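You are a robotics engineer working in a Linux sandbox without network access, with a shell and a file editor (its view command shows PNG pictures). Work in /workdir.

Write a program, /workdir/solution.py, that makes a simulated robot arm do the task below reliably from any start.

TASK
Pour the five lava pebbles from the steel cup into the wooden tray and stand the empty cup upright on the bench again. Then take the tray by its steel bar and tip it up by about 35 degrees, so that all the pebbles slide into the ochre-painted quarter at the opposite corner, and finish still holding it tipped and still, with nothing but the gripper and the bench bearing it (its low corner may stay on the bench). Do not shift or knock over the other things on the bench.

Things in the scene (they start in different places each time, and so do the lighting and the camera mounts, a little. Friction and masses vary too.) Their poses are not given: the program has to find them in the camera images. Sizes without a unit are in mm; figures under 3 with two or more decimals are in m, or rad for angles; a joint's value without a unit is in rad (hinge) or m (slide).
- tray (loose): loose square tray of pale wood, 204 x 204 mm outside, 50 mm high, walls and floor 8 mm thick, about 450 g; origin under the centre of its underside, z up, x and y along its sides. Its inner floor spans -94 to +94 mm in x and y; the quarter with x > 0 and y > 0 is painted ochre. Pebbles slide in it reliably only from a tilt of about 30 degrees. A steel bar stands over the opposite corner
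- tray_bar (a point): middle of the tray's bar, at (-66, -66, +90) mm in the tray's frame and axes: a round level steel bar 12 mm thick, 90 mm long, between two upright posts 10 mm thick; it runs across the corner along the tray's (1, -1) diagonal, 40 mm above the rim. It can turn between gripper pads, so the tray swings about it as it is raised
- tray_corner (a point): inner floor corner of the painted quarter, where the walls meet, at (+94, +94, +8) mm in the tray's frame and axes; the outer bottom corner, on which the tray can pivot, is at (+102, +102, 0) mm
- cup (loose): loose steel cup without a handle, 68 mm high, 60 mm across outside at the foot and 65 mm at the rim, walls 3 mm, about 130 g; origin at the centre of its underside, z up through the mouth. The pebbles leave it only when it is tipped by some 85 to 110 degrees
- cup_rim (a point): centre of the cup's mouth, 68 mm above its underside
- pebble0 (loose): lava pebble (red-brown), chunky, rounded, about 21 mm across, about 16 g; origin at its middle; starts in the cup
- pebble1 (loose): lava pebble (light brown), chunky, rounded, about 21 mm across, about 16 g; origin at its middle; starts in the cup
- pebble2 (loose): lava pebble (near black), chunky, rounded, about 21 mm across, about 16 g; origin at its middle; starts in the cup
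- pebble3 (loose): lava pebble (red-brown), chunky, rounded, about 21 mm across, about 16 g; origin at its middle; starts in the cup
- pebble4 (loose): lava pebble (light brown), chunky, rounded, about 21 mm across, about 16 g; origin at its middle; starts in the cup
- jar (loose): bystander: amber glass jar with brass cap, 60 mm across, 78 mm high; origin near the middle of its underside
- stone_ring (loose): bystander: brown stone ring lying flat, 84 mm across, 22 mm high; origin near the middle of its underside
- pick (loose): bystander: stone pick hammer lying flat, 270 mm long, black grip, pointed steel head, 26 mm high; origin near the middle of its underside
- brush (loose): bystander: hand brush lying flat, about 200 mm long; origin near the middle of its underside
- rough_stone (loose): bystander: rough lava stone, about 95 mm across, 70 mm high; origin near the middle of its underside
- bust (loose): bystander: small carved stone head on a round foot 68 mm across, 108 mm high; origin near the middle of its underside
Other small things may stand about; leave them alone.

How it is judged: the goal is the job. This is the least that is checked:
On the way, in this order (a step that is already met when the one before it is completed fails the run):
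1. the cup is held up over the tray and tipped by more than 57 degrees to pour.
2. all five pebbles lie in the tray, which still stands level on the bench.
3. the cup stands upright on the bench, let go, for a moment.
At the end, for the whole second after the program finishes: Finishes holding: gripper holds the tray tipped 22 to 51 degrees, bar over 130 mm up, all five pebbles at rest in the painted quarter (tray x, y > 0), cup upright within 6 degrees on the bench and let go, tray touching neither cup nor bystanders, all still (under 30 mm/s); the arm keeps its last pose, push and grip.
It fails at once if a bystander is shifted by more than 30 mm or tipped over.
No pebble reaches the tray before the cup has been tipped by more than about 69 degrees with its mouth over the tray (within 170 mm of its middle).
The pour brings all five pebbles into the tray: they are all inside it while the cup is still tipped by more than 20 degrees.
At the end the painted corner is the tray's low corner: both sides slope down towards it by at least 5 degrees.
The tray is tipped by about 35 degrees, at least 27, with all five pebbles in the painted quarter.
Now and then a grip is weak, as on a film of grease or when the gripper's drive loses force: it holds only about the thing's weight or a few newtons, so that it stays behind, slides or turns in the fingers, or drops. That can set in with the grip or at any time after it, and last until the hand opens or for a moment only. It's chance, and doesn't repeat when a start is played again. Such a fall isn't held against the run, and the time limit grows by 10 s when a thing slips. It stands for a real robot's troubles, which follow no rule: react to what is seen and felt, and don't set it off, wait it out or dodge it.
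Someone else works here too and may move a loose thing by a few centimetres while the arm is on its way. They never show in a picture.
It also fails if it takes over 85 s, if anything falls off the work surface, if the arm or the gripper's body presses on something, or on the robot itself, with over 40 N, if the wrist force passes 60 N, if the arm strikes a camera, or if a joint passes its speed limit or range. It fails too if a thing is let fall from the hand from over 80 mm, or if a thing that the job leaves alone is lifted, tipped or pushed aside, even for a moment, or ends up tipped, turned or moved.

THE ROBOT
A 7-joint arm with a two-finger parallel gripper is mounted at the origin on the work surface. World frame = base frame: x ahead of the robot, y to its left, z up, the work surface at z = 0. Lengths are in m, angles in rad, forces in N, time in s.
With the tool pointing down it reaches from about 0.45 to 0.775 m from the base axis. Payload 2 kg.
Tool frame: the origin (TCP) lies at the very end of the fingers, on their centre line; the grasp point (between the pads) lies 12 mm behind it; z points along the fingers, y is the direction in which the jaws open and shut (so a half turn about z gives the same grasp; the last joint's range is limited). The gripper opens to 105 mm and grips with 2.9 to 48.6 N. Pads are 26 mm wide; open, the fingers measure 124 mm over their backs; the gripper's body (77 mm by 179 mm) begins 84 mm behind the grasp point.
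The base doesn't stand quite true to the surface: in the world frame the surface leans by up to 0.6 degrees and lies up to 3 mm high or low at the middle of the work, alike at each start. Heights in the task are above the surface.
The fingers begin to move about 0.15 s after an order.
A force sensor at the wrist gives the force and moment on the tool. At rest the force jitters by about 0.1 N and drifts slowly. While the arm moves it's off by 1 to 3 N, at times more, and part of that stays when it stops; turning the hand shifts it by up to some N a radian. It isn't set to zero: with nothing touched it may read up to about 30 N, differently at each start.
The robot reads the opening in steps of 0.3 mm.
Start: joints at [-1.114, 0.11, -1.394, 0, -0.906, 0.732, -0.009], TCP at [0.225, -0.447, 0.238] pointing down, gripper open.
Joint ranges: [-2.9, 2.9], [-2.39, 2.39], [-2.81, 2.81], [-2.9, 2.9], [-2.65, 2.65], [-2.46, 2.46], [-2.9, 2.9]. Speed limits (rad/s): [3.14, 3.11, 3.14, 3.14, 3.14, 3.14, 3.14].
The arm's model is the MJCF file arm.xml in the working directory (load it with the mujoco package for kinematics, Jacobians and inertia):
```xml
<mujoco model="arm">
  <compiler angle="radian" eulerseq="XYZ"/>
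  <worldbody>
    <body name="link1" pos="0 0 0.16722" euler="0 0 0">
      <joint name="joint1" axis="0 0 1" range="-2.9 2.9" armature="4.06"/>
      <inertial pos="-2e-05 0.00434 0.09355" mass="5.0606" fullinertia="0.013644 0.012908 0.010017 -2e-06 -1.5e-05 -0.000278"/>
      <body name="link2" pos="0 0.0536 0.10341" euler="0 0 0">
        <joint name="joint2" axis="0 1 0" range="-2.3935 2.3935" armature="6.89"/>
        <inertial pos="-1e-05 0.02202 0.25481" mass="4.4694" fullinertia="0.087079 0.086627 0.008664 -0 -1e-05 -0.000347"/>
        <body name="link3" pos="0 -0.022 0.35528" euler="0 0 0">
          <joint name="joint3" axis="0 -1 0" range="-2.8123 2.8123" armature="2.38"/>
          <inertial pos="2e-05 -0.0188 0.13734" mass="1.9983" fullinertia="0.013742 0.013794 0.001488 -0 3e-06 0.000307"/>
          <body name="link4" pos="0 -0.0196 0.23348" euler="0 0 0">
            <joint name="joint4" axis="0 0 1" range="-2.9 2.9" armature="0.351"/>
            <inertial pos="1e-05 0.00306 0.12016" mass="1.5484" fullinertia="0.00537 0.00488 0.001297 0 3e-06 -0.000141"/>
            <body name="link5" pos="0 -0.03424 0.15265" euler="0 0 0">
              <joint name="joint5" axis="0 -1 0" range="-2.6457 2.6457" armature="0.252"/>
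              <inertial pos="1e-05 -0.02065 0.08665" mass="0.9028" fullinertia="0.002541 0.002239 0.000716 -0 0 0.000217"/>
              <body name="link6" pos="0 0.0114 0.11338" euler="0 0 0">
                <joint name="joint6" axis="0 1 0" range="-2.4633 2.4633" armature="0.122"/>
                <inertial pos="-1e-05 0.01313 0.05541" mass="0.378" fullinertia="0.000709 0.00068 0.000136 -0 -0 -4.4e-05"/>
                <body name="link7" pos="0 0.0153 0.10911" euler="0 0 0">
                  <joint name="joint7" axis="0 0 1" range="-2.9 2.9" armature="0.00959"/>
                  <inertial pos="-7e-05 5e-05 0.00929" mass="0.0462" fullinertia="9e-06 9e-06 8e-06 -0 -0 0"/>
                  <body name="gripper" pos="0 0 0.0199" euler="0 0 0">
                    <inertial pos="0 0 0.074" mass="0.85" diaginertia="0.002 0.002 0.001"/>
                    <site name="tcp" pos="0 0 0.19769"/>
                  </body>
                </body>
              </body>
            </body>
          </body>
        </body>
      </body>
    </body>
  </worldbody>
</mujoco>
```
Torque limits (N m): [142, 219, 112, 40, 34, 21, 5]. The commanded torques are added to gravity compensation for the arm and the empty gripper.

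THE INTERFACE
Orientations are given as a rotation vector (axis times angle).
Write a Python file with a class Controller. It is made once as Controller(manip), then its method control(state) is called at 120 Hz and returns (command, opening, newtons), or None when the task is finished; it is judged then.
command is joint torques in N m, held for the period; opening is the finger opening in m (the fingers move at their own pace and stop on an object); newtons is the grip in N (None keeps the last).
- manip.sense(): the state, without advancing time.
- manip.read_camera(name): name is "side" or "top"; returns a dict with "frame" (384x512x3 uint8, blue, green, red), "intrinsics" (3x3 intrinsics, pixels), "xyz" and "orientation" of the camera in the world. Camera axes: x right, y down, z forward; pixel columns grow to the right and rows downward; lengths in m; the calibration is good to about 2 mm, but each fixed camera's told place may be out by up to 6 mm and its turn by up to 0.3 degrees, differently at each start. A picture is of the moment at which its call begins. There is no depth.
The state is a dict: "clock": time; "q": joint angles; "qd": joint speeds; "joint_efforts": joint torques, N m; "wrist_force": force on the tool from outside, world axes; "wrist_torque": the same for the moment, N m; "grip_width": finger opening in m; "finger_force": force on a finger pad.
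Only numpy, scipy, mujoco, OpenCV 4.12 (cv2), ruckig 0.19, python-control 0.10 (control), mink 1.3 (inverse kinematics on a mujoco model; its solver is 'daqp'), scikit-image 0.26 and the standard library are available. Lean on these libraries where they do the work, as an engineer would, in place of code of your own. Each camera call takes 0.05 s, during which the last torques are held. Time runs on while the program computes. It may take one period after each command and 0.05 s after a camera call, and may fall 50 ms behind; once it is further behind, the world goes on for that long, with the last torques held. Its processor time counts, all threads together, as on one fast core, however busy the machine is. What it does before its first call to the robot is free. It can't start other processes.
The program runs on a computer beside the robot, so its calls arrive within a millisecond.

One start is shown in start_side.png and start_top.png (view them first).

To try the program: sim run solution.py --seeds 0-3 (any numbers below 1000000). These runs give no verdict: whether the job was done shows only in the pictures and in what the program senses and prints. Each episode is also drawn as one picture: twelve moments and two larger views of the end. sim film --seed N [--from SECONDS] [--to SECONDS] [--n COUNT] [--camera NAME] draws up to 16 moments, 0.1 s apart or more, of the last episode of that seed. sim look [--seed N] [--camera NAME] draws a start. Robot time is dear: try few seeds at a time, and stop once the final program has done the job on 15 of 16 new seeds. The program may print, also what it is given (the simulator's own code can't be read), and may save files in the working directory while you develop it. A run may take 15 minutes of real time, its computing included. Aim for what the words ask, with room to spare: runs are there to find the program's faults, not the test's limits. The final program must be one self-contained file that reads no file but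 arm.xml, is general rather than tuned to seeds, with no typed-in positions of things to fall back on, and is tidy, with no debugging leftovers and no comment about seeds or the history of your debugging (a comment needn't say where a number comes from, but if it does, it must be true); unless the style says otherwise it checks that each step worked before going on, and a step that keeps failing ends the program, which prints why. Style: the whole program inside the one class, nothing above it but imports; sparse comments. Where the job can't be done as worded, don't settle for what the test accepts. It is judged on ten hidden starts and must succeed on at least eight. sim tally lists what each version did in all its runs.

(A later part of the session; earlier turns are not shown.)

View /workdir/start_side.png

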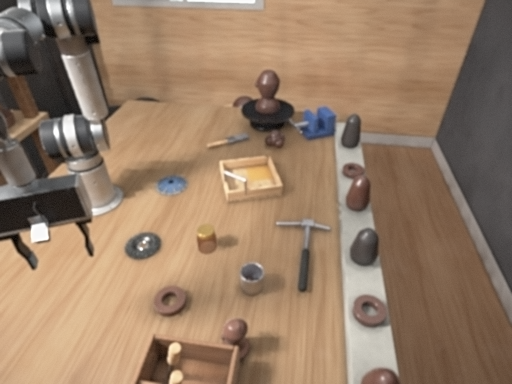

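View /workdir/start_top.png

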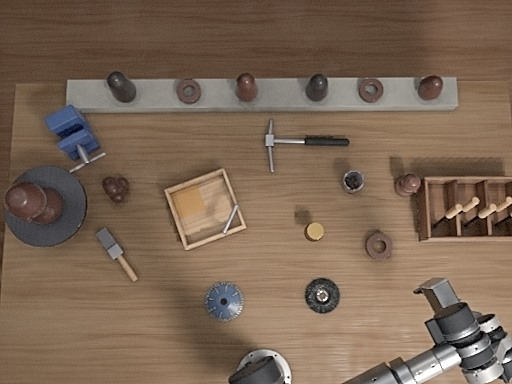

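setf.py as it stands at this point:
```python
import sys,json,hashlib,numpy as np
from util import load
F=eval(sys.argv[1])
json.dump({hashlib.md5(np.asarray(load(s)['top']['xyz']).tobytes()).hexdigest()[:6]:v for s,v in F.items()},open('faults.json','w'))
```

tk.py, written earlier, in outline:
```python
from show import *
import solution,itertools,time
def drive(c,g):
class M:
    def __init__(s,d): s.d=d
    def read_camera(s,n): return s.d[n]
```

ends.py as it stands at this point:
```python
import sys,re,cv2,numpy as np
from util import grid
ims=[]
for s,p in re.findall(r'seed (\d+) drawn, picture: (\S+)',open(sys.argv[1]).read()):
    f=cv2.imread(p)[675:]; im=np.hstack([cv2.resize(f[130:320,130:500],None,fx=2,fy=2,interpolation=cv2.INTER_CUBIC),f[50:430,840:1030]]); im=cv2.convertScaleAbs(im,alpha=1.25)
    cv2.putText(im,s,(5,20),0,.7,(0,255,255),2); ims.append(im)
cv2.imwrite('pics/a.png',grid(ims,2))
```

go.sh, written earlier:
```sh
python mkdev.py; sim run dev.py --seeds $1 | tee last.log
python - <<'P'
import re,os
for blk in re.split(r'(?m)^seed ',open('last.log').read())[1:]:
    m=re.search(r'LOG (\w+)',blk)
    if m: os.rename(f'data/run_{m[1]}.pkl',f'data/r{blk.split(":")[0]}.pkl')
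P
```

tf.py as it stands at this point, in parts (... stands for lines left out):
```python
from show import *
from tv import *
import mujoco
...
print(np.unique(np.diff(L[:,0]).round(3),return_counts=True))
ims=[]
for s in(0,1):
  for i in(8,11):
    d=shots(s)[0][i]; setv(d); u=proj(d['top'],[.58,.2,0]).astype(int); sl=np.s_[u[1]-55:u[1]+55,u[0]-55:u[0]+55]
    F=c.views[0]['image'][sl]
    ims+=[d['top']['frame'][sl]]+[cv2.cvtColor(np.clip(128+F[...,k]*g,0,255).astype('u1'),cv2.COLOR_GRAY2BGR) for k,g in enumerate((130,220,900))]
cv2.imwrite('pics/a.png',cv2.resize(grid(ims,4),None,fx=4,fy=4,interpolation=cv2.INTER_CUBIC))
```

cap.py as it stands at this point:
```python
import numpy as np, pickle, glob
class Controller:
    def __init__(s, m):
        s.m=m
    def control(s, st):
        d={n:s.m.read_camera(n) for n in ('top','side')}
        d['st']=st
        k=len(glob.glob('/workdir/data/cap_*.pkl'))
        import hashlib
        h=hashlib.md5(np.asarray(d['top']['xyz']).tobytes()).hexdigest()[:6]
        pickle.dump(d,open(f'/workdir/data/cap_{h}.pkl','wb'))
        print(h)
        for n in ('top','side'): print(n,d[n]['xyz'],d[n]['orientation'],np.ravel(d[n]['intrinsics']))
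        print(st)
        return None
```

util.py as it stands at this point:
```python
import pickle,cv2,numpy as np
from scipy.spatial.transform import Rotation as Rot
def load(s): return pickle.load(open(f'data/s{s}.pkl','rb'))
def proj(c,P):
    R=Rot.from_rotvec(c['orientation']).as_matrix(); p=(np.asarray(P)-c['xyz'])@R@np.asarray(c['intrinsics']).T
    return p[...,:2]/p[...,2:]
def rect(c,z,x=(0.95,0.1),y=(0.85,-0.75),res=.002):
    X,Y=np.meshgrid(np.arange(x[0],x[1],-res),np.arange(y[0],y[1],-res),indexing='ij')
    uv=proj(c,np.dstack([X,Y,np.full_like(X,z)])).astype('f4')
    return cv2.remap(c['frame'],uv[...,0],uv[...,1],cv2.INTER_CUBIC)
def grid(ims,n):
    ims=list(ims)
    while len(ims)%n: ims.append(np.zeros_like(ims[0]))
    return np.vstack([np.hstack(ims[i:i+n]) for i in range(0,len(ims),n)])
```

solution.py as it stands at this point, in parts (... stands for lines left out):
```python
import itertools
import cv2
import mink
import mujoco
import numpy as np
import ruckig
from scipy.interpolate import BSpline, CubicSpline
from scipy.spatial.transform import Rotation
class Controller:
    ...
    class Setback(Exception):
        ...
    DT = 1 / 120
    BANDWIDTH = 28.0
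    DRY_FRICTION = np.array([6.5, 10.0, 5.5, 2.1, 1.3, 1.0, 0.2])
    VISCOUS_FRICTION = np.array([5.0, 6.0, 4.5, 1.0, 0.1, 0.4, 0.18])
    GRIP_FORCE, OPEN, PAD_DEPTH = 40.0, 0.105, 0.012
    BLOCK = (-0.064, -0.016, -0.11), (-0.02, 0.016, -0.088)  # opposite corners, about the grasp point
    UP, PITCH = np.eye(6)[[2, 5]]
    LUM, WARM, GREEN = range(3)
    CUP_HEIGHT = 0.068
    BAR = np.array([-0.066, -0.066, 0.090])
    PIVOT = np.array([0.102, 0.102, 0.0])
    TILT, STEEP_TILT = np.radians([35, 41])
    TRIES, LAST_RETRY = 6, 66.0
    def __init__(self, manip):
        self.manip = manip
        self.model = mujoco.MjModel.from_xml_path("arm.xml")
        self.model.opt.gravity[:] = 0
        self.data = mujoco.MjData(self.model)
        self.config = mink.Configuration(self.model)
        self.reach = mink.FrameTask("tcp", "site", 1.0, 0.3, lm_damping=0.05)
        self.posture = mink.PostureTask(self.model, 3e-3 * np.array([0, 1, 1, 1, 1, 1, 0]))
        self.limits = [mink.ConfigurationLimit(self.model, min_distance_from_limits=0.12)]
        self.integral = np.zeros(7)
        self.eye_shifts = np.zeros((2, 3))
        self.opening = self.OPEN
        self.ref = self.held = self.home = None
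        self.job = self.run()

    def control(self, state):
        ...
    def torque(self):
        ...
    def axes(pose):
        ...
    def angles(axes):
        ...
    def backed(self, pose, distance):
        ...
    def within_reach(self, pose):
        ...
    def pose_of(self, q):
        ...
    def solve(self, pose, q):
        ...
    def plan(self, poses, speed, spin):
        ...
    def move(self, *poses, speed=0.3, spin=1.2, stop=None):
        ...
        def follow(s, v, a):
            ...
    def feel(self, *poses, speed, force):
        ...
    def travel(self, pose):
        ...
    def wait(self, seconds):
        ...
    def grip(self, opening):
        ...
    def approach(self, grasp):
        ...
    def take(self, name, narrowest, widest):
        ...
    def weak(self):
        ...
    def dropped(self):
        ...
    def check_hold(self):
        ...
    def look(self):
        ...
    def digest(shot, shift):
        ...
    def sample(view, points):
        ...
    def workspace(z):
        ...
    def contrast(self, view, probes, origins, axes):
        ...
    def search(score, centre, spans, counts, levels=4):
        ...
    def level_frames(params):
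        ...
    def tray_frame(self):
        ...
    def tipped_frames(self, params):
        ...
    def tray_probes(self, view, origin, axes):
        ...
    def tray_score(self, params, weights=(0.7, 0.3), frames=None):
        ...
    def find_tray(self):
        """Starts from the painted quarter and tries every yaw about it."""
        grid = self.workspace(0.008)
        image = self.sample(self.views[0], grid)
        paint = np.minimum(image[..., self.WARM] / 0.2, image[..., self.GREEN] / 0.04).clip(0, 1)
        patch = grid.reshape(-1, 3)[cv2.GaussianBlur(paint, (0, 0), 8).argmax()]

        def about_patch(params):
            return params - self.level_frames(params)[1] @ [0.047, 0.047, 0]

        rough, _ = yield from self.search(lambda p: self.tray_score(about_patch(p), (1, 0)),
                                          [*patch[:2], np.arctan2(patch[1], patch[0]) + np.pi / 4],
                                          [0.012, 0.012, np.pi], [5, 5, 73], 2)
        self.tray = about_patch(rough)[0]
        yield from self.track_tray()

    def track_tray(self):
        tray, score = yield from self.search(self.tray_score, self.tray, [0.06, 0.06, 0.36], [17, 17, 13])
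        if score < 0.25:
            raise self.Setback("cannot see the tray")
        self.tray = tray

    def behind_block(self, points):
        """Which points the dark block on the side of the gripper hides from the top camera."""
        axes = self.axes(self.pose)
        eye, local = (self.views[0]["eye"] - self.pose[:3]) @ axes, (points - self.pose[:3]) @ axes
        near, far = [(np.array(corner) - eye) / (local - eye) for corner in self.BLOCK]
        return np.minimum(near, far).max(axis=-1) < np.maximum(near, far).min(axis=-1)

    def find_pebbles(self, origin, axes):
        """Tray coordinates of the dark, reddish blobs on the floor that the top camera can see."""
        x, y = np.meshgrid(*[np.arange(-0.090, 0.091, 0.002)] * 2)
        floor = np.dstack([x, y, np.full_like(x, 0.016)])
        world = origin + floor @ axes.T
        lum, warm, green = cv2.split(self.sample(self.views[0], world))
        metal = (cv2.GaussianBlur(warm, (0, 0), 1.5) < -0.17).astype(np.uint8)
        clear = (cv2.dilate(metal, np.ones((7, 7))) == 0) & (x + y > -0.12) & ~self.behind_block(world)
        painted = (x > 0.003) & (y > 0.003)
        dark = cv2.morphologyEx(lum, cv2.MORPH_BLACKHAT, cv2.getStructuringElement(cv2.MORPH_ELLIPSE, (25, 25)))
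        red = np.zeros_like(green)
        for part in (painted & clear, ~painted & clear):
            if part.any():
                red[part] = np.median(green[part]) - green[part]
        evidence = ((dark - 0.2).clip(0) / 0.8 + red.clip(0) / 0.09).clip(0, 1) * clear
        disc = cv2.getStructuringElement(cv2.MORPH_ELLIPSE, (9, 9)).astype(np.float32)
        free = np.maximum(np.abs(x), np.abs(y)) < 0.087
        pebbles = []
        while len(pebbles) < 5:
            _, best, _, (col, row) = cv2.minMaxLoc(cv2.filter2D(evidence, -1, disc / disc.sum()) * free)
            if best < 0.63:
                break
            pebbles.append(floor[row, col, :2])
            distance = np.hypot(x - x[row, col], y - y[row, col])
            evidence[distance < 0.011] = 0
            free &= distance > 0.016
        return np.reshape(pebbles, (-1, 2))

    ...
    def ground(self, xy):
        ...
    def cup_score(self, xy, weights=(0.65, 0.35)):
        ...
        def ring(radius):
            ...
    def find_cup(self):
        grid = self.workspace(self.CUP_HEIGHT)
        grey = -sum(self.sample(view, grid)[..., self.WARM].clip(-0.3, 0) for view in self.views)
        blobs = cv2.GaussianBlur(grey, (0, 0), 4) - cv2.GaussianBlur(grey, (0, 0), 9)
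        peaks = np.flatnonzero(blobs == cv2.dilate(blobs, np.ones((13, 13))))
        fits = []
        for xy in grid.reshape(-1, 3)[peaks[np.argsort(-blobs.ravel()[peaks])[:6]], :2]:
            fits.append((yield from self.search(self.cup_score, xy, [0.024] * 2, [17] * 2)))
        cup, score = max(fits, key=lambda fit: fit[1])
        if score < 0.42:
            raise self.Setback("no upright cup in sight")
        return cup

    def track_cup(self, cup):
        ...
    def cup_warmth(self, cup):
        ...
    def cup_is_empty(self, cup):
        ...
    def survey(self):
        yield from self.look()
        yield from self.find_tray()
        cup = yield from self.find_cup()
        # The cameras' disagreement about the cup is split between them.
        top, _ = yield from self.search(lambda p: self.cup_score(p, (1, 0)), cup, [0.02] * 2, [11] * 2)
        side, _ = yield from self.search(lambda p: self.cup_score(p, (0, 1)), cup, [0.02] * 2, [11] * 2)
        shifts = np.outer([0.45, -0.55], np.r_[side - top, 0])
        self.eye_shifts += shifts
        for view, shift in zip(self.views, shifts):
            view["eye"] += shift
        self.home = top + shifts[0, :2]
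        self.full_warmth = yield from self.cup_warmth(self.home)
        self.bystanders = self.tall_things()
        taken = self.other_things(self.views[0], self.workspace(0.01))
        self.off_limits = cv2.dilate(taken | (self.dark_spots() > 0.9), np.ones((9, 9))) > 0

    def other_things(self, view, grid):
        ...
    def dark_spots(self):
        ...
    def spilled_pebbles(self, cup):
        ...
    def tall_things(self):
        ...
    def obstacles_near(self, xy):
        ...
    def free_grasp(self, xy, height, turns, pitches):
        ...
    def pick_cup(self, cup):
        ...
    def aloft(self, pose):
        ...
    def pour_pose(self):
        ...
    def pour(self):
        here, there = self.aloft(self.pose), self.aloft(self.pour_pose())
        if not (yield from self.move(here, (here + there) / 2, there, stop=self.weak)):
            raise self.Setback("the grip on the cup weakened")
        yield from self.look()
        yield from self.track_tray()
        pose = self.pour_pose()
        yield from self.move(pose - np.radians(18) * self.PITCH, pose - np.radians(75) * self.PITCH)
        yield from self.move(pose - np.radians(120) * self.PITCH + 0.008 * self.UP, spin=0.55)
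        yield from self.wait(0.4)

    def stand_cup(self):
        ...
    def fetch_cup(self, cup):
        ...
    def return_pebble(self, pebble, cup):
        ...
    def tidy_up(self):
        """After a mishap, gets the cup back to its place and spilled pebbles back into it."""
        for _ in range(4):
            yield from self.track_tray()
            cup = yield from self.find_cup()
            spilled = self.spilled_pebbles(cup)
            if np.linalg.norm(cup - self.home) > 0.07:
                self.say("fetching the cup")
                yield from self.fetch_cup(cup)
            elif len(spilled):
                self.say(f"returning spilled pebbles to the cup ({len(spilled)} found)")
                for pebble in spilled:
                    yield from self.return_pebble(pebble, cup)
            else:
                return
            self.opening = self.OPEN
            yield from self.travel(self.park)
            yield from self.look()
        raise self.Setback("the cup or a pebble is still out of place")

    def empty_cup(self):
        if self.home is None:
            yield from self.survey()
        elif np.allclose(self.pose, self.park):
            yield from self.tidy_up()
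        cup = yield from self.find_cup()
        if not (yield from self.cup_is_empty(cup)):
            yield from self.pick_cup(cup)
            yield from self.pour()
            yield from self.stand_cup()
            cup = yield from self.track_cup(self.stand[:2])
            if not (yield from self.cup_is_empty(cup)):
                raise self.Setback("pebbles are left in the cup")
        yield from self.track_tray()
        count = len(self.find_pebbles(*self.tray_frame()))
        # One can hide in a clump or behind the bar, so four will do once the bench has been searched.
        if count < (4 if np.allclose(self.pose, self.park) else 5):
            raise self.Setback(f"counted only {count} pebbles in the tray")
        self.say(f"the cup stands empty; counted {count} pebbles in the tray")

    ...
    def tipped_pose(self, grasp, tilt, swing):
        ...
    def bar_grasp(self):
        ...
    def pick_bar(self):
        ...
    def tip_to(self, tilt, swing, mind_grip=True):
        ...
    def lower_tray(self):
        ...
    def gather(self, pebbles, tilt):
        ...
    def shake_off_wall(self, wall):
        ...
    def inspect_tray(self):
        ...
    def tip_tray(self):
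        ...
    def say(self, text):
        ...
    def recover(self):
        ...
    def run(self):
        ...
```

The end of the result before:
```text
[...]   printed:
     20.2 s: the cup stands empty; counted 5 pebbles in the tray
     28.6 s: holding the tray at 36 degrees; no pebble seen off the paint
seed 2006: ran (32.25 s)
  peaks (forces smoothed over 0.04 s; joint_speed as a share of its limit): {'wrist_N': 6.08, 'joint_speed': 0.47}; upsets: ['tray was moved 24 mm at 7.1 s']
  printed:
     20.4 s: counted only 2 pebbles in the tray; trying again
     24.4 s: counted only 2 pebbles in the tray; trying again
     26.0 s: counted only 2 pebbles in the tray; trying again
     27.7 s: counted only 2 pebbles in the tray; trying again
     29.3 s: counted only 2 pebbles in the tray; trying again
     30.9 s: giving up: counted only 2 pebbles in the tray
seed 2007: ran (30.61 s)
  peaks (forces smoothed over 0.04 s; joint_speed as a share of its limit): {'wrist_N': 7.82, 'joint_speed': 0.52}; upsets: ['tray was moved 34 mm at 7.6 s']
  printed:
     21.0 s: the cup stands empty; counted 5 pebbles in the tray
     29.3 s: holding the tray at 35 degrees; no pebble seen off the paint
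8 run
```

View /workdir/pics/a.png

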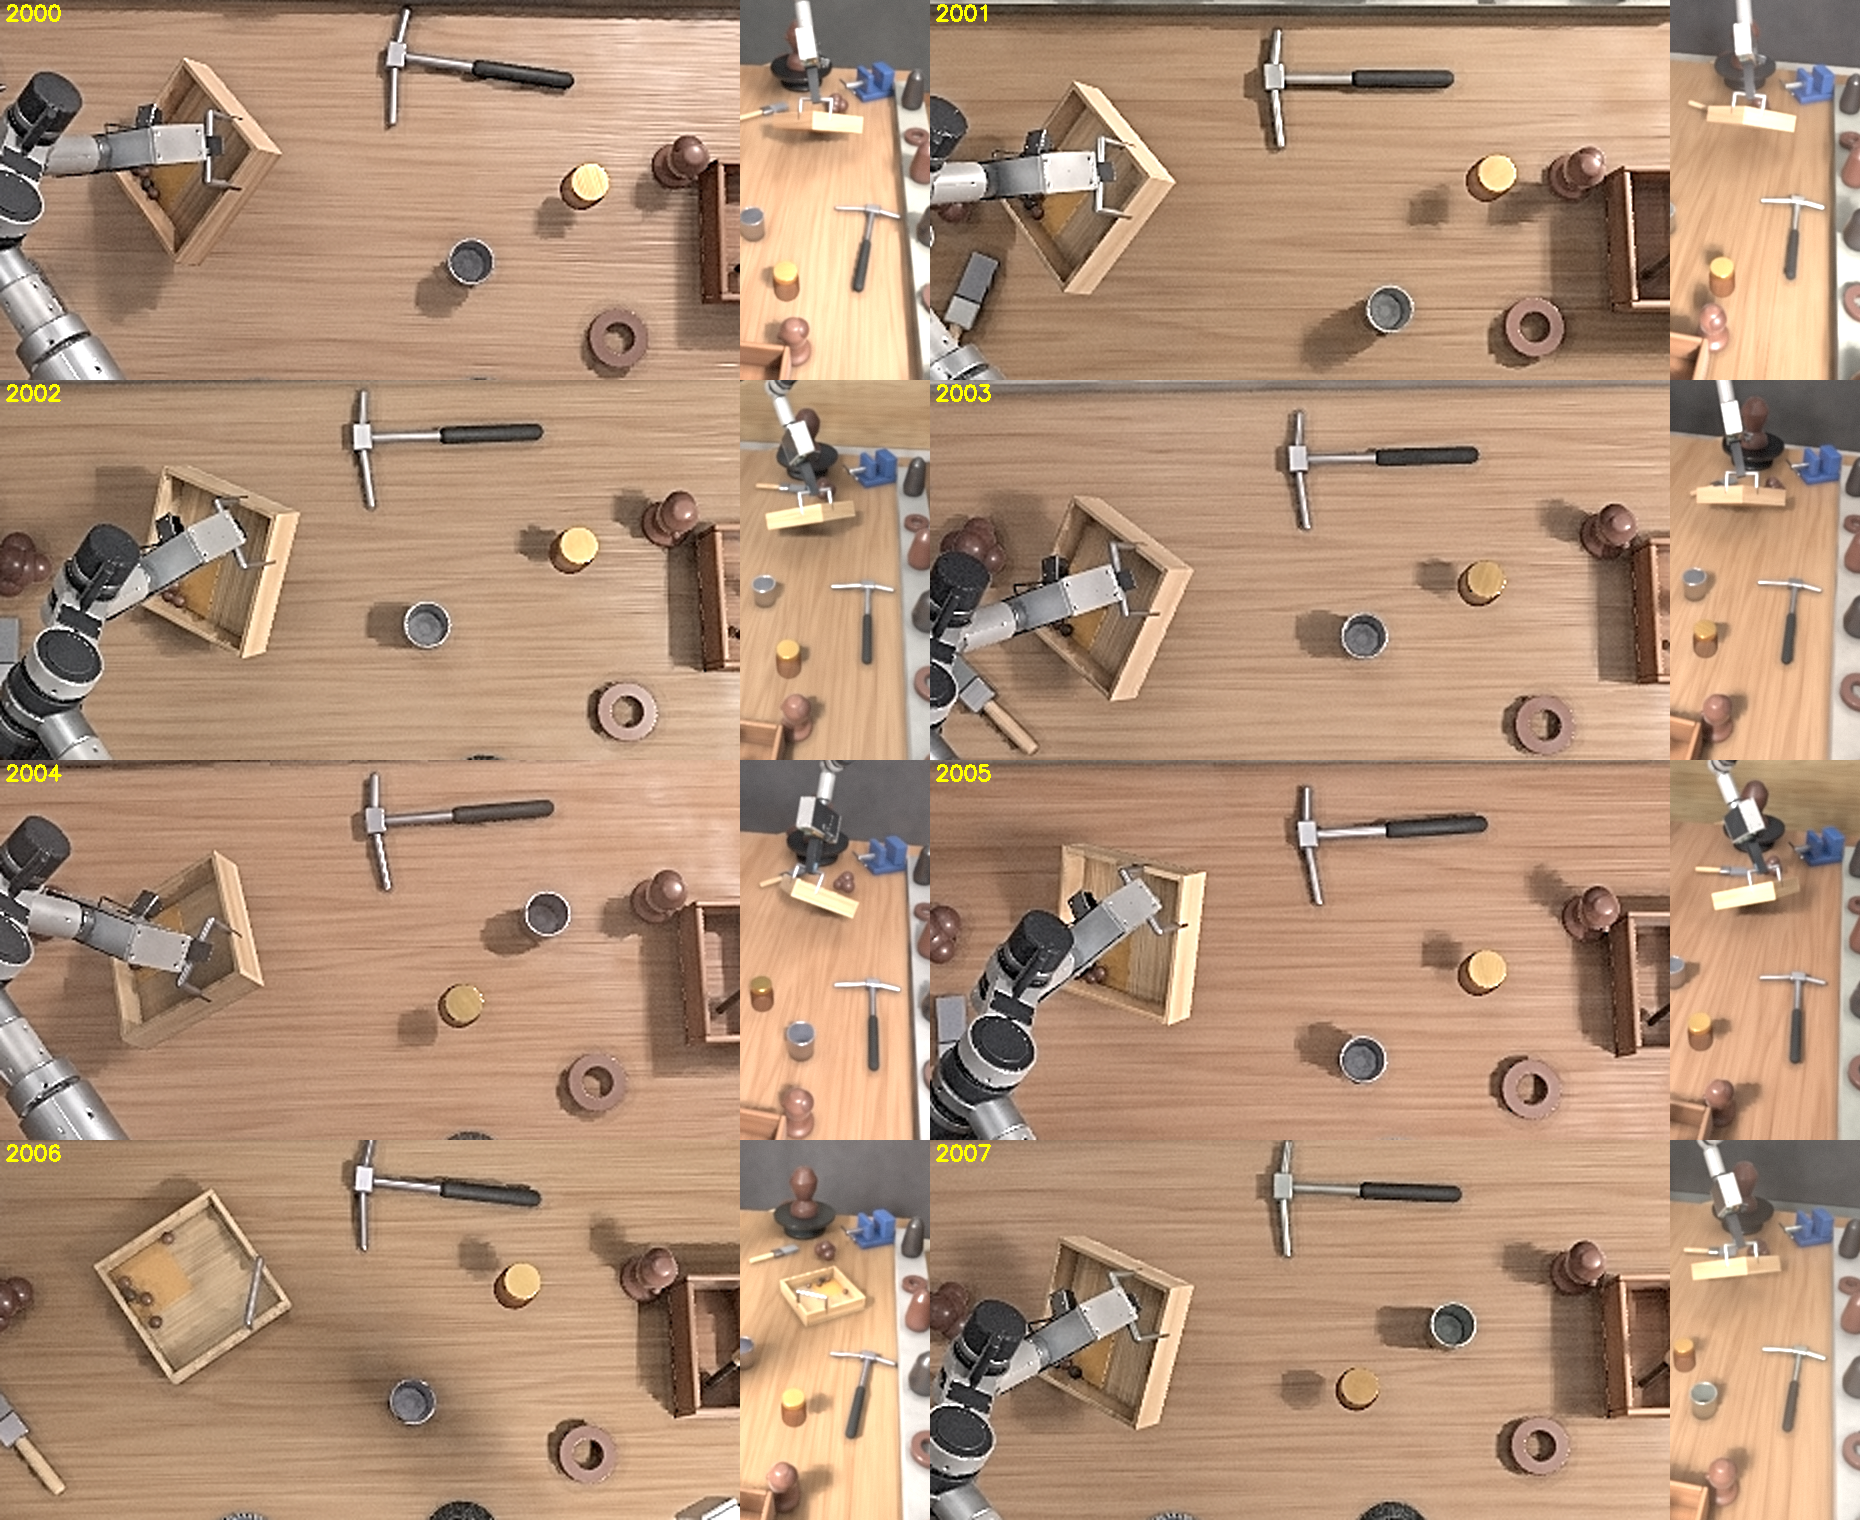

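```bash
cd /workdir; python setf.py "{}"; sh go.sh 2006 | grep -v drawn | tail -4; cat > tq.py <<'E'
from tk import *
import inspect,textwrap,solution
src=textwrap.dedent(inspect.getsource(solution.Controller.find_pebbles)).replace("    pebbles = []\n","    pebbles = []; self.vals=[]; self.dbg=(dark,red,clear,evidence.copy())\n").replace("< 5:","< 7:").replace("        if best <","        self.vals.append(round(best,2))\n        if best <")
ns=dict(vars(solution)); exec(src,ns); solution.Controller.find_pebbles=ns['find_pebbles']
ims=[]
for s in [2006,*range(0,18),19,20,21,23]:
    S,L=shots(s); c=mk(S[0]); drive(c,c.survey()); c.find_pebbles(*c.tray_frame()); empty=c.vals[0]
    k=[d for d in S if d['w']>.1 and d['t']>17 and d['pose'][5]>.6]; d=k[-1]; c.manip.d=d; drive(c,c.look()); c.pose=d['pose']; drive(c,c.find_tray()); P=c.find_pebbles(*c.tray_frame()); dark,red,clear,ev=c.dbg
    b=lambda im:np.percentile(cv2.blur(im*clear,(7,7))[:,:][30:,30:],99)
    print(s,len(P),c.vals,'empty',empty,'dark %.2f red %.3f'%(b(dark),b(red)),'floor %.2f'%np.percentile(c.views[0]['image'][...,0],2))
    if s in(2006,6,2): ims+=[(np.clip(x,0,1)*255).astype('u1') for x in(dark,red/.1,clear*1.,ev)]
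cv2.imwrite('pics/a.png',cv2.resize(grid(ims,4),None,fx=3,fy=3))
E
python tq.py
```

View /workdir/pics/a.png

```text
     43.6 s: the cup stands empty; counted 4 pebbles in the tray
     53.1 s: holding the tray at 36 degrees; no pebble seen off the paint
    LOG 04c7c1
1 run
2006 4 [0.94, 0.76, 0.69, 0.66, 0.61] empty 0.57 dark 0.63 red 0.049 floor -0.99
0 5 [1.0, 0.99, 0.96, 0.92, 0.89, 0.43] empty 0.32 dark 0.80 red 0.079 floor -0.97
1 5 [1.0, 0.98, 0.95, 0.8, 0.75, 0.37] empty 0.31 dark 1.05 red 0.079 floor -0.85
2 5 [0.99, 0.97, 0.97, 0.93, 0.8, 0.49] empty 0.48 dark 0.82 red 0.057 floor -0.93
3 6 [0.98, 0.95, 0.95, 0.89, 0.78, 0.74, 0.43] empty 0.47 dark 0.82 red 0.051 floor -0.97
4 5 [1.0, 0.93, 0.92, 0.89, 0.79, 0.56] empty 0.33 dark 0.74 red 0.090 floor -0.96
5 5 [0.98, 0.97, 0.87, 0.85, 0.67, 0.58] empty 0.42 dark 0.66 red 0.070 floor -1.05
6 5 [0.96, 0.91, 0.84, 0.81, 0.78, 0.32] empty 0.29 dark 0.72 red 0.065 floor -0.86
7 5 [1.0, 0.98, 0.96, 0.93, 0.85, 0.51] empty 0.25 dark 0.92 red 0.057 floor -0.98
8 5 [1.0, 0.98, 0.89, 0.89, 0.78, 0.36] empty 0.29 dark 1.00 red 0.082 floor -0.94
9 4 [1.0, 0.98, 0.9, 0.8, 0.39] empty 0.23 dark 0.69 red 0.124 floor -0.99
10 4 [1.0, 0.99, 0.8, 0.75, 0.55] empty 0.14 dark 0.69 red 0.066 floor -0.90
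11 5 [1.0, 0.96, 0.96, 0.91, 0.69, 0.54] empty 0.28 dark 1.02 red 0.059 floor -1.00
12 5 [1.0, 0.99, 0.9, 0.84, 0.78, 0.44] empty 0.47 dark 0.78 red 0.057 floor -1.11
13 5 [0.89, 0.82, 0.81, 0.77, 0.67, 0.47] empty 0.31 dark 0.56 red 0.046 floor -0.81
14 5 [1.0, 0.99, 0.95, 0.92, 0.83, 0.45] empty 0.4 dark 0.88 red 0.072 floor -1.01
15 4 [1.0, 0.95, 0.95, 0.75, 0.39] empty 0.18 dark 0.78 red 0.064 floor -0.80
16 5 [0.99, 0.99, 0.99, 0.97, 0.91, 0.32] empty 0.62 dark 0.81 red 0.083 floor -0.90
17 5 [1.0, 0.92, 0.82, 0.79, 0.74, 0.57] empty 0.36 dark 0.72 red 0.072 floor -0.83
19 6 [0.99, 0.98, 0.97, 0.72, 0.68, 0.64, 0.46] empty 0.61 dark 0.67 red 0.071 floor -0.91
20 5 [1.0, 0.99, 0.99, 0.97, 0.96, 0.34] empty 0.55 dark 0.87 red 0.065 floor -0.80
21 5 [1.0, 0.94, 0.94, 0.82, 0.74, 0.53] empty 0.65 dark 0.75 red 0.053 floor -0.92
23 5 [1.0, 0.99, 0.98, 0.98, 0.85, 0.45] empty 0.28 dark 0.85 red 0.049 floor -0.93
```

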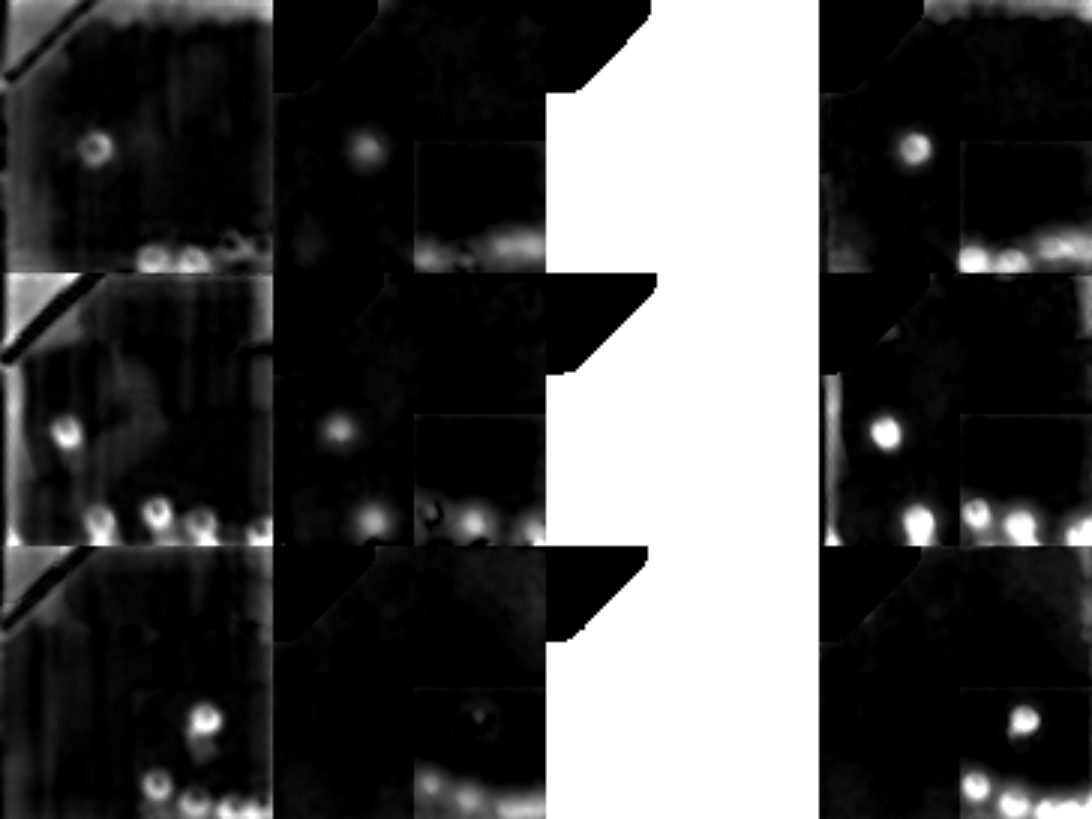

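```bash
cd /workdir; python - <<'E'
s=open('solution.py').read()
a=s.index("    def find_pebbles("); b=s.index("        disc = cv2")
s=s[:a]+'''    def floor_image(self, origin, axes):
        return self.sample(self.views[0], origin + self.floor @ axes.T)

    def find_pebbles(self, origin, axes):
        """Tray coordinates of the dark, reddish blobs on the floor that the top camera can see."""
        x, y = self.floor[..., 0], self.floor[..., 1]
        image = self.floor_image(origin, axes)
        lum, warm, green = cv2.split(image)
        metal = (cv2.GaussianBlur(warm, (0, 0), 1.5) < -0.17).astype(np.uint8)
        clear = (cv2.dilate(metal, np.ones((7, 7))) == 0) & (x + y > -0.12)
        clear &= ~self.behind_block(origin + self.floor @ axes.T)
        if axes[2, 2] > 0.99:
            # While the tray is level, its floor is lit as it was when empty.
            change = self.empty_floor - image
            dark, _, red = cv2.split(change - np.median(change, axis=(0, 1)))
        else:
            dark = cv2.morphologyEx(lum, cv2.MORPH_BLACKHAT, cv2.getStructuringElement(cv2.MORPH_ELLIPSE, (25, 25)))
            red, painted = np.zeros_like(green), (x > 0.003) & (y > 0.003)
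            for part in (painted & clear, ~painted & clear):
                if part.any():
                    red[part] = np.median(green[part]) - green[part]
        evidence = ((dark - 0.2).clip(0) / 0.8 + red.clip(0) / 0.09).clip(0, 1) * clear
'''+s[b:]
s=s.replace("pebbles.append(floor[row, col, :2])","pebbles.append(self.floor[row, col, :2])")
s=s.replace('''        self.opening = self.OPEN
        self.ref =''','''        self.floor = np.dstack([*np.meshgrid(*[np.linspace(-0.09, 0.09, 91)] * 2), np.full((91, 91), 0.016)])
        self.opening = self.OPEN
        self.ref =''')
s=s.replace('''        self.bystanders = self.tall_things()
''','''        yield from self.track_tray()
        self.empty_floor = self.floor_image(*self.tray_frame())
        self.bystanders = self.tall_things()
''')
s=s.replace("# One can hide in a clump or behind the bar, so four will do once the bench has been searched.","# Some can hide in a clump or behind the bar, so fewer will do once the bench has been searched.").replace("(4 if np.allclose","(3 if np.allclose")
open('solution.py','w').write(s)
t=open('tq.py').read()
t=t.replace("drive(c,c.survey()); c.find_pebbles(*c.tray_frame()); empty=c.vals[0]","drive(c,c.survey()); c.manip.d=S[2 if s<2 else 1]; drive(c,c.look()); drive(c,c.track_tray()); c.find_pebbles(*c.tray_frame()); empty=c.vals[0]").replace("(2006,6,2)","(2006,9,3,19)")
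open('tq.py','w').write(t)
E
python tq.py
```

View /workdir/pics/a.png

```text
2006 4 [0.91, 0.83, 0.77, 0.73, 0.51] empty 0.03 dark 0.63 red 0.048 floor -0.99
0 5 [0.99, 0.94, 0.94, 0.93, 0.77, 0.44] empty 0.04 dark 0.78 red 0.072 floor -0.97
1 5 [1.0, 1.0, 1.0, 0.93, 0.77, 0.63] empty 0.05 dark 1.00 red 0.088 floor -0.85
2 5 [0.96, 0.96, 0.96, 0.95, 0.86, 0.32] empty 0.05 dark 0.77 red 0.053 floor -0.93
3 5 [0.99, 0.99, 0.93, 0.9, 0.83, 0.52] empty 0.04 dark 0.80 red 0.056 floor -0.97
4 6 [1.0, 1.0, 0.97, 0.88, 0.88, 0.68, 0.38] empty 0.05 dark 0.95 red 0.098 floor -0.96
5 5 [1.0, 0.99, 0.98, 0.97, 0.87, 0.53] empty 0.05 dark 0.83 red 0.076 floor -1.05
6 5 [0.96, 0.92, 0.91, 0.84, 0.68, 0.31] empty 0.04 dark 0.72 red 0.059 floor -0.86
7 5 [1.0, 0.98, 0.97, 0.96, 0.95, 0.25] empty 0.04 dark 0.95 red 0.055 floor -0.98
8 5 [1.0, 1.0, 0.98, 0.89, 0.89, 0.51] empty 0.03 dark 1.12 red 0.086 floor -0.94
9 4 [1.0, 1.0, 0.99, 0.96, 0.43] empty 0.03 dark 0.99 red 0.120 floor -0.99
10 5 [1.0, 0.98, 0.93, 0.92, 0.82, 0.41] empty 0.04 dark 0.85 red 0.069 floor -0.90
11 5 [0.99, 0.99, 0.94, 0.93, 0.89, 0.32] empty 0.04 dark 0.89 red 0.057 floor -1.00
12 5 [1.0, 0.99, 0.94, 0.87, 0.8, 0.27] empty 0.05 dark 0.75 red 0.058 floor -1.11
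13 4 [0.96, 0.96, 0.93, 0.9, 0.63] empty 0.04 dark 0.65 red 0.055 floor -0.81
14 5 [1.0, 0.99, 0.96, 0.95, 0.89, 0.32] empty 0.03 dark 0.82 red 0.074 floor -1.01
15 4 [1.0, 0.96, 0.95, 0.81, 0.47] empty 0.05 dark 0.76 red 0.066 floor -0.80
16 5 [1.0, 1.0, 1.0, 1.0, 0.99, 0.41] empty 0.06 dark 1.00 red 0.083 floor -0.90
17 5 [1.0, 0.94, 0.92, 0.91, 0.89, 0.4] empty 0.04 dark 0.80 red 0.070 floor -0.83
19 5 [1.0, 1.0, 0.98, 0.78, 0.72, 0.33] empty 0.04 dark 0.75 red 0.071 floor -0.91
20 5 [0.98, 0.96, 0.96, 0.94, 0.75, 0.24] empty 0.04 dark 0.78 red 0.061 floor -0.80
21 5 [0.99, 0.97, 0.94, 0.87, 0.7, 0.44] empty 0.06 dark 0.70 red 0.054 floor -0.92
23 5 [0.99, 0.98, 0.98, 0.97, 0.88, 0.3] empty 0.13 dark 0.84 red 0.048 floor -0.93
```

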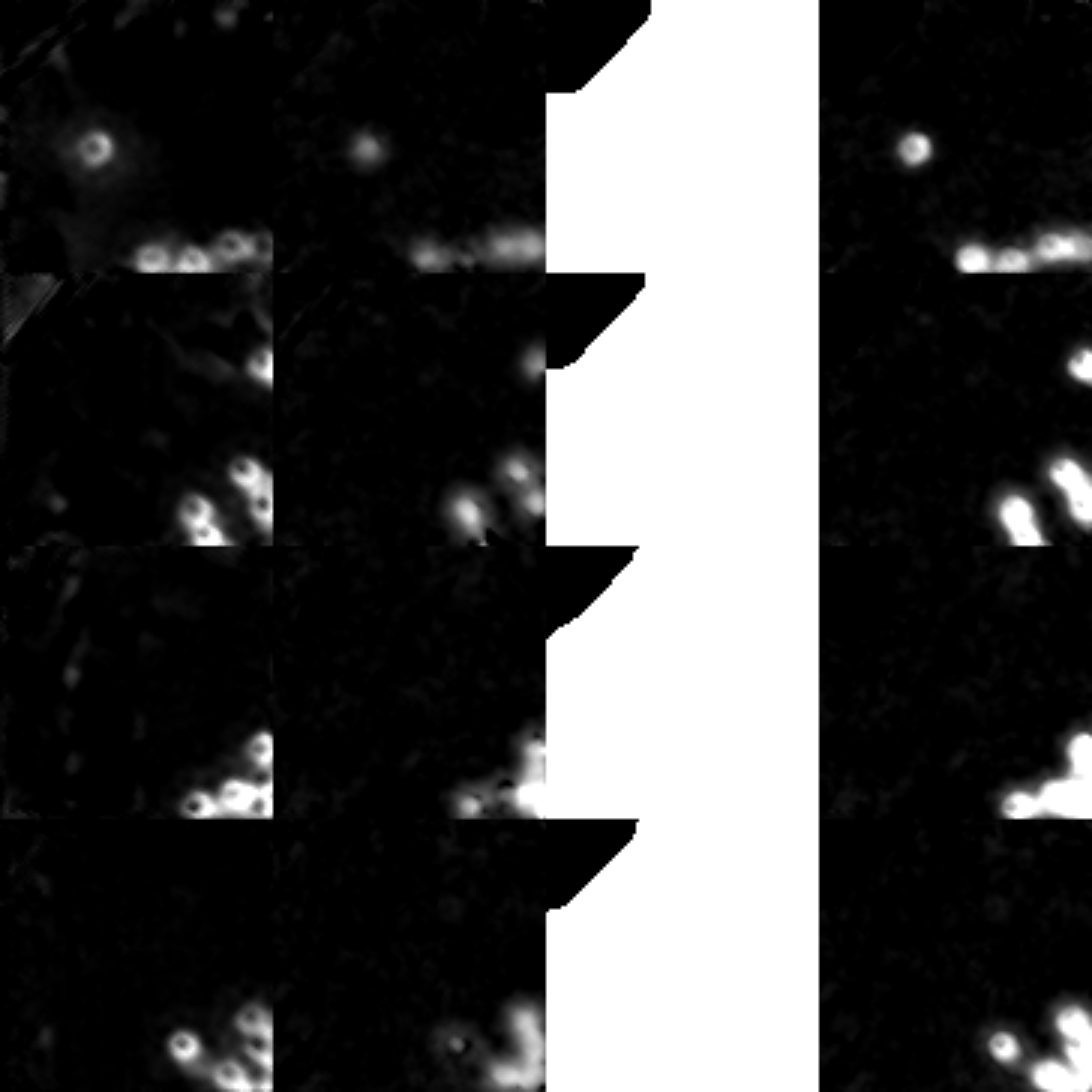

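```bash
cd /workdir; python - <<'E'
s=open('solution.py').read()
s=s.replace("        if axes[2, 2] > 0.99:\n","        level = axes[2, 2] > 0.99\n        if level:\n").replace("if best < 0.63:","if best < (0.55 if level else 0.63):")
s=s.replace("        yield from self.track_tray()\n        self.empty_floor","        self.empty_floor").replace("        self.home = top + shifts","        yield from self.track_tray()\n        self.home = top + shifts")
open('solution.py','w').write(s)
E
awk 'length>120' solution.py; sim run solution.py --seeds 3000-3007 | tee f3.log | grep -v drawn; python ends.py f3.log
```

View /workdir/pics/a.png

```text
seed 3000: ran (47.49 s)
  peaks (forces smoothed over 0.04 s; joint_speed as a share of its limit): {'wrist_N': 16.58, 'joint_speed': 0.57}; upsets: ['tray was moved 17 mm at 7.3 s']
  printed:
     20.6 s: the cup stands empty; counted 5 pebbles in the tray
     25.9 s: shaking the tray, as all the pebbles lie along one wall
     31.7 s: the tray hangs wrongly (tilt and swing [40. 21.] degrees); trying again
     40.3 s: shaking the tray, as all the pebbles lie along one wall
     46.2 s: holding the tray at 36 degrees; no pebble seen off the paint
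seed 3001: ran (31.49 s)
  peaks (forces smoothed over 0.04 s; joint_speed as a share of its limit): {'wrist_N': 6.93, 'joint_speed': 0.49}
  printed:
     21.6 s: the cup stands empty; counted 5 pebbles in the tray
     30.2 s: holding the tray at 35 degrees; no pebble seen off the paint
seed 3002: ran (31.47 s)
  peaks (forces smoothed over 0.04 s; joint_speed as a share of its limit): {'wrist_N': 8.19, 'joint_speed': 0.57}
  printed:
     21.1 s: the cup stands empty; counted 5 pebbles in the tray
     30.2 s: holding the tray at 36 degrees; no pebble seen off the paint
seed 3003: ran (31.49 s)
  peaks (forces smoothed over 0.04 s; joint_speed as a share of its limit): {'wrist_N': 6.6, 'joint_speed': 0.57}
  printed:
     21.3 s: the cup stands empty; counted 5 pebbles in the tray
     30.2 s: holding the tray at 38 degrees; no pebble seen off the paint
seed 3004: ran (58.76 s)
  peaks (forces smoothed over 0.04 s; joint_speed as a share of its limit): {'wrist_N': 5.88, 'joint_speed': 0.57}
  printed:
     21.0 s: the cup stands empty; counted 5 pebbles in the tray
     23.7 s: cannot see the tray; trying again
     30.5 s: cannot see the tray; trying again
     37.2 s: cannot see the tray; trying again
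     44.0 s: cannot see the tray; trying again
     50.7 s: cannot see the tray; trying again
     57.5 s: giving up: cannot see the tray
seed 3005: ran (30.47 s)
  peaks (forces smoothed over 0.04 s; joint_speed as a share of its limit): {'wrist_N': 5.46, 'joint_speed': 0.57}; upsets: ['tray was moved 35 mm at 7.7 s']
  printed:
     20.6 s: the cup stands empty; counted 5 pebbles in the tray
     29.2 s: holding the tray at 38 degrees; no pebble seen off the paint
seed 3006: ran (9.87 s)
  peaks (forces smoothed over 0.04 s; joint_speed as a share of its limit): {'wrist_N': 0.02, 'joint_speed': 0.0}
  printed:
      0.8 s: no upright cup in sight; trying again
      2.3 s: no upright cup in sight; trying again
      3.9 s: no upright cup in sight; trying again
      5.5 s: no upright cup in sight; trying again
      7.0 s: no upright cup in sight; trying again
      8.6 s: giving up: no upright cup in sight
seed 3007: ran (43.14 s)
  peaks (forces smoothed over 0.04 s; joint_speed as a share of its limit): {'wrist_N': 9.8, 'joint_speed': 0.57}; upsets: ['tray was moved 22 mm at 7.7 s']
  printed:
      8.7 s: the grip on the cup weakened; trying again
     33.4 s: the cup stands empty; counted 5 pebbles in the tray
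     41.8 s: holding the tray at 39 degrees; no pebble seen off the paint
8 run
```

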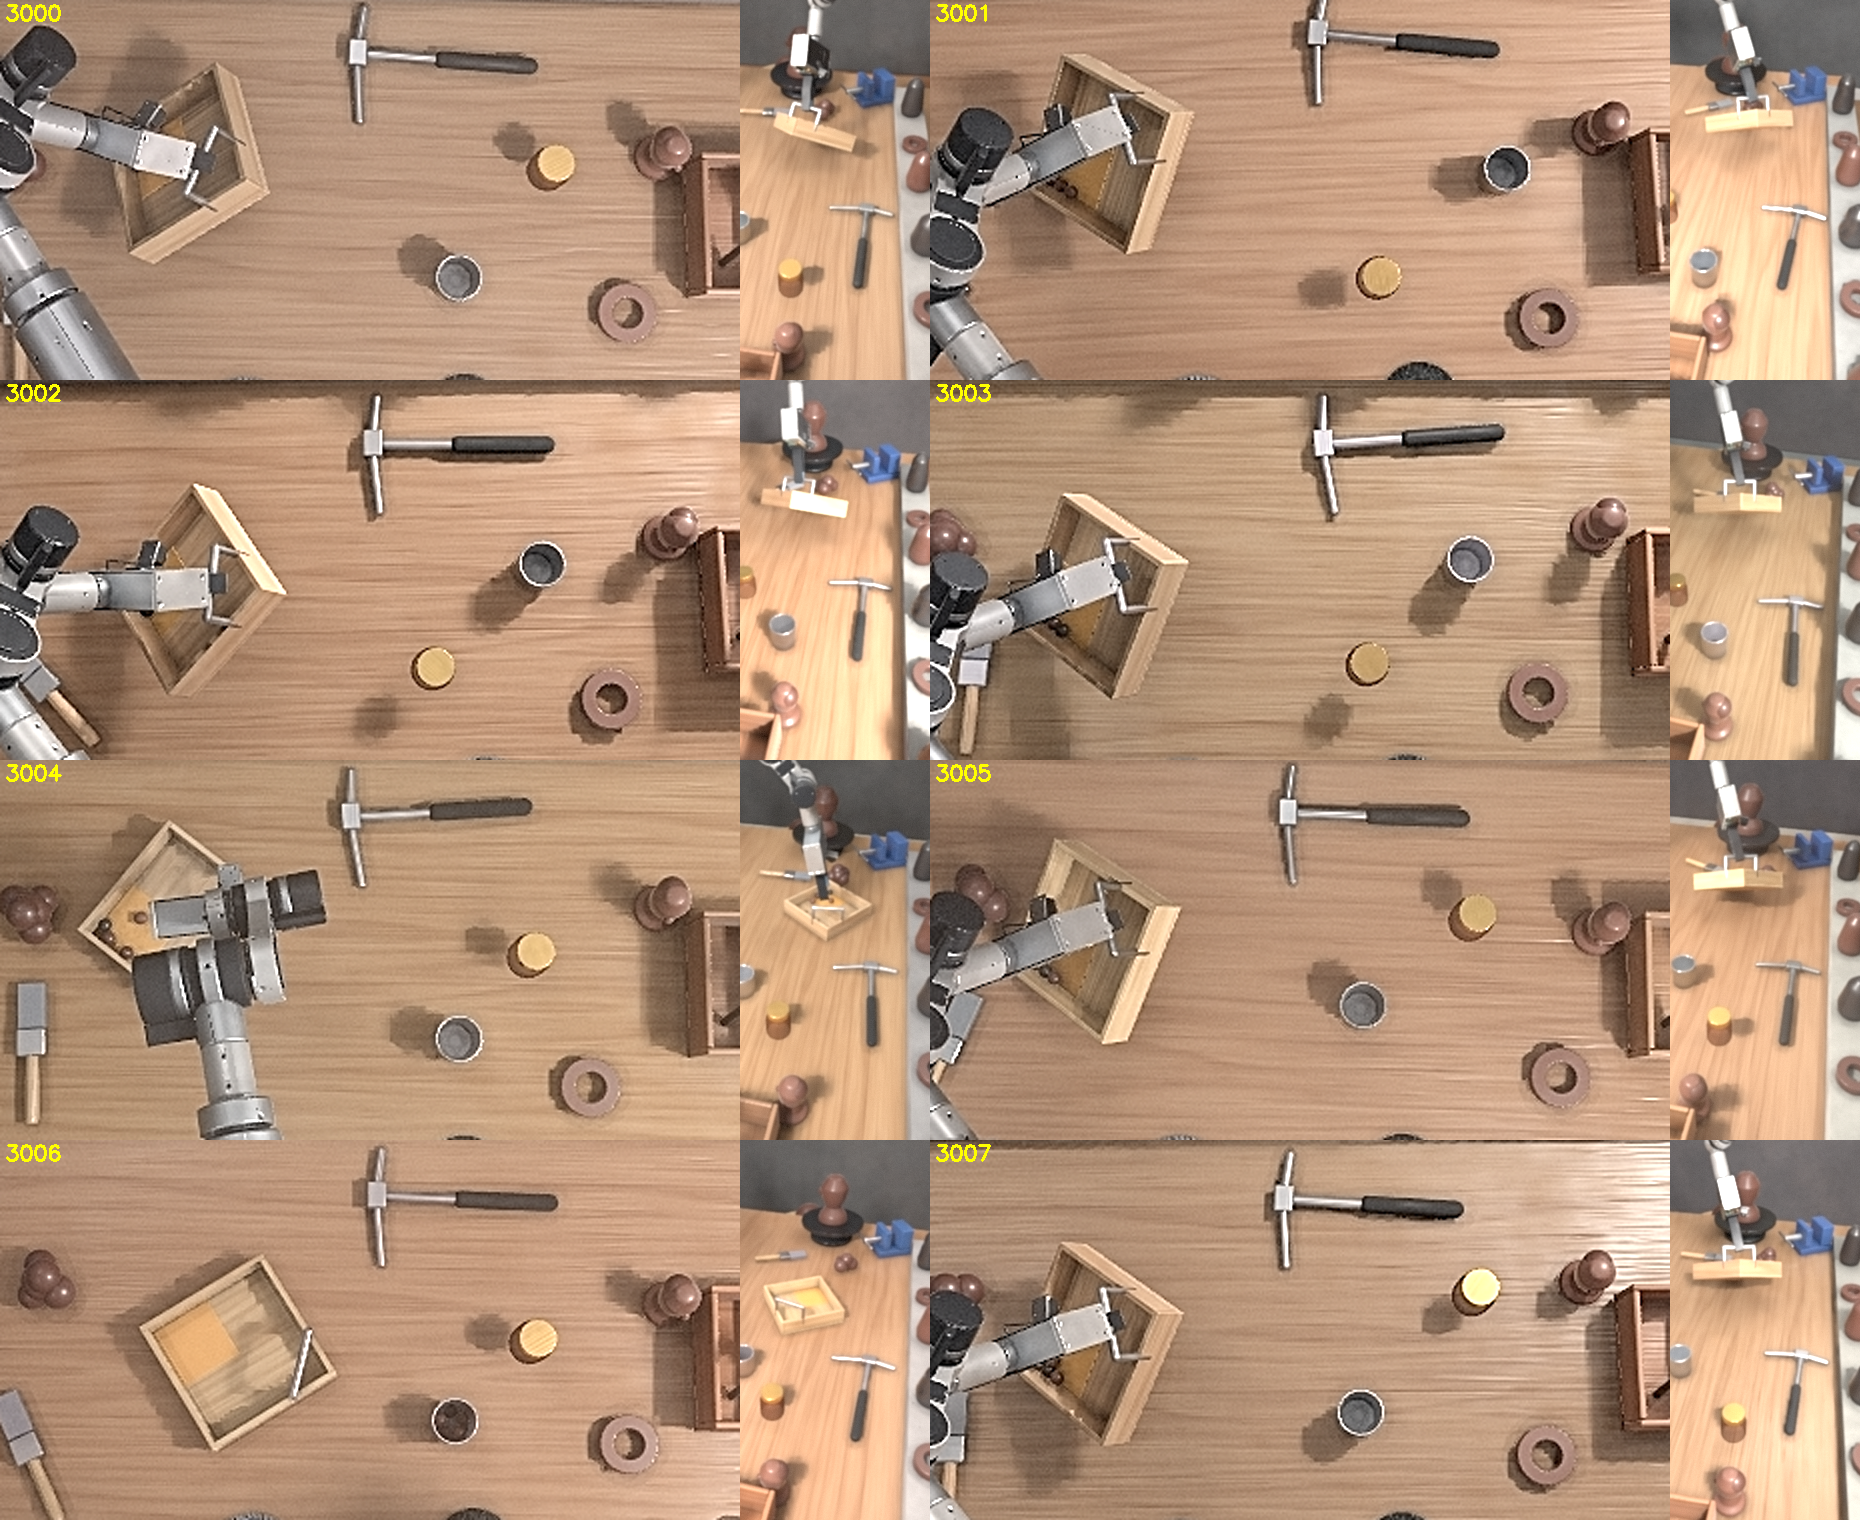

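```bash
cd /workdir; (sim run cap.py --seeds 100-179; sim run cap.py --seeds 3004-3006) > cap.log; python - <<'E'
import re,os
for s,h in re.findall(r'seed (\d+): ran.*?printed:\s+(\w{6})',open('cap.log').read(),re.S): os.rename(f'data/cap_{h}.pkl',f'data/s{s}.pkl')
E
cat > tw.py <<'E'
from tk import *
import inspect,textwrap,solution,glob
src=textwrap.dedent(inspect.getsource(solution.Controller.find_cup)).replace("    cup, score = max(","    self.fits=fits\n    cup, score = max(")
ns=dict(vars(solution)); exec(src,ns); solution.Controller.find_cup=ns['find_cup']
R=[]
for s in sorted(int(f[6:-4]) for f in glob.glob('data/s*.pkl')):
    c=mk(load(s))
    try: drive(c,c.survey()); ok=1
    except c.Setback as e: print(s,e,[(f[0].round(2).tolist(),round(float(f[1]),2)) for f in c.fits]); continue
    best=max(c.fits,key=lambda f:f[1]); others=[f[1] for f in c.fits if np.linalg.norm(f[0]-best[0])>.04]; rank=[np.linalg.norm(f[0]-best[0])<.01 for f in c.fits].index(True)
    near=lambda p,r:(np.linalg.norm(c.bystanders-p,axis=1)<r).sum()
    R.append([s,best[1],max(others),rank,c.tray_score(c.tray[None])[0],1e3*np.linalg.norm(c.eye_shifts[0]-c.eye_shifts[1]),c.full_warmth,*c.tray,*c.home,near([.61,-.48],.07),near([.6,-.3] if c.home[0]<.52 else [.46,-.15],.09)])
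R=np.array(R); print(len(R),'seed cup 2nd rank tray disagree warmth tray(3) cup(2) bust jar'); 
for q in(0,5,50,95,100): print(q,np.percentile(R,q,axis=0)[1:])
print(R[R[:,3]>3][:,:4])
E
python tw.py
```

```bash
cd /workdir; cp solution.py keep.py; sed -i 's/if score < 0.25:/print("tray",round(float(score),2))\n        if score < 0.0:/' solution.py; sh go.sh 3004 | grep -v drawn; sh go.sh 3000 | grep -v drawn; cp keep.py solution.py
```

```text
3006 no upright cup in sight [([0.87, -0.5], 0.12), ([0.26, 0.07], 0.21), ([0.86, 0.07], 0.09), ([0.86, 0.33], 0.09), ([0.47, 0.58], 0.21), ([0.87, -0.24], 0.09)]
106 seed cup 2nd rank tray disagree warmth tray(3) cup(2) bust jar
0 [  0.602   0.176   0.      0.467   0.     -0.153   0.517   0.111   0.107   0.42   -0.341 174.    156.   ]
5 [  0.69    0.203   0.      0.535   2.748  -0.127   0.525   0.122   0.188   0.426  -0.336 191.5   172.5  ]
50 [  0.776   0.268   0.      0.628   7.542  -0.055   0.566   0.165   0.817   0.545  -0.274 272.5   196.   ]
95 [  0.859   0.31    1.      0.697  16.671   0.021   0.614   0.217   1.418   0.616  -0.123 456.75  218.   ]
100 [  0.9     0.347   2.      0.729  22.209   0.05    0.621   0.222   1.472   0.623  -0.106 494.    224.   ]
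[]
```

```text
seed 3004: ran (31.4 s)
  peaks (forces smoothed over 0.04 s; joint_speed as a share of its limit): {'wrist_N': 7.78, 'joint_speed': 0.57}
  printed:
    tray 0.51
    tray 0.49
    tray 0.38
    tray 0.51
     21.0 s: the cup stands empty; counted 5 pebbles in the tray
    tray 0.51
    tray 0.24
     30.1 s: holding the tray at 38 degrees; no pebble seen off the paint
    LOG a14c79
1 run
seed 3000: ran (40.19 s)
  peaks (forces smoothed over 0.04 s; joint_speed as a share of its limit): {'wrist_N': 12.63, 'joint_speed': 0.57}; upsets: ['tray was moved 17 mm at 7.3 s']
  printed:
    tray 0.63
    tray 0.61
    tray 0.51
    tray 0.62
     20.6 s: the cup stands empty; counted 5 pebbles in the tray
    tray 0.62
    tray 0.35
     25.9 s: shaking the tray, as all the pebbles lie along one wall
     26.9 s: the grip on the bar weakened; trying again
    tray 0.32
    tray 0.34
     38.9 s: holding the tray at 36 degrees; no pebble seen off the paint
    LOG dd710d
1 run
```

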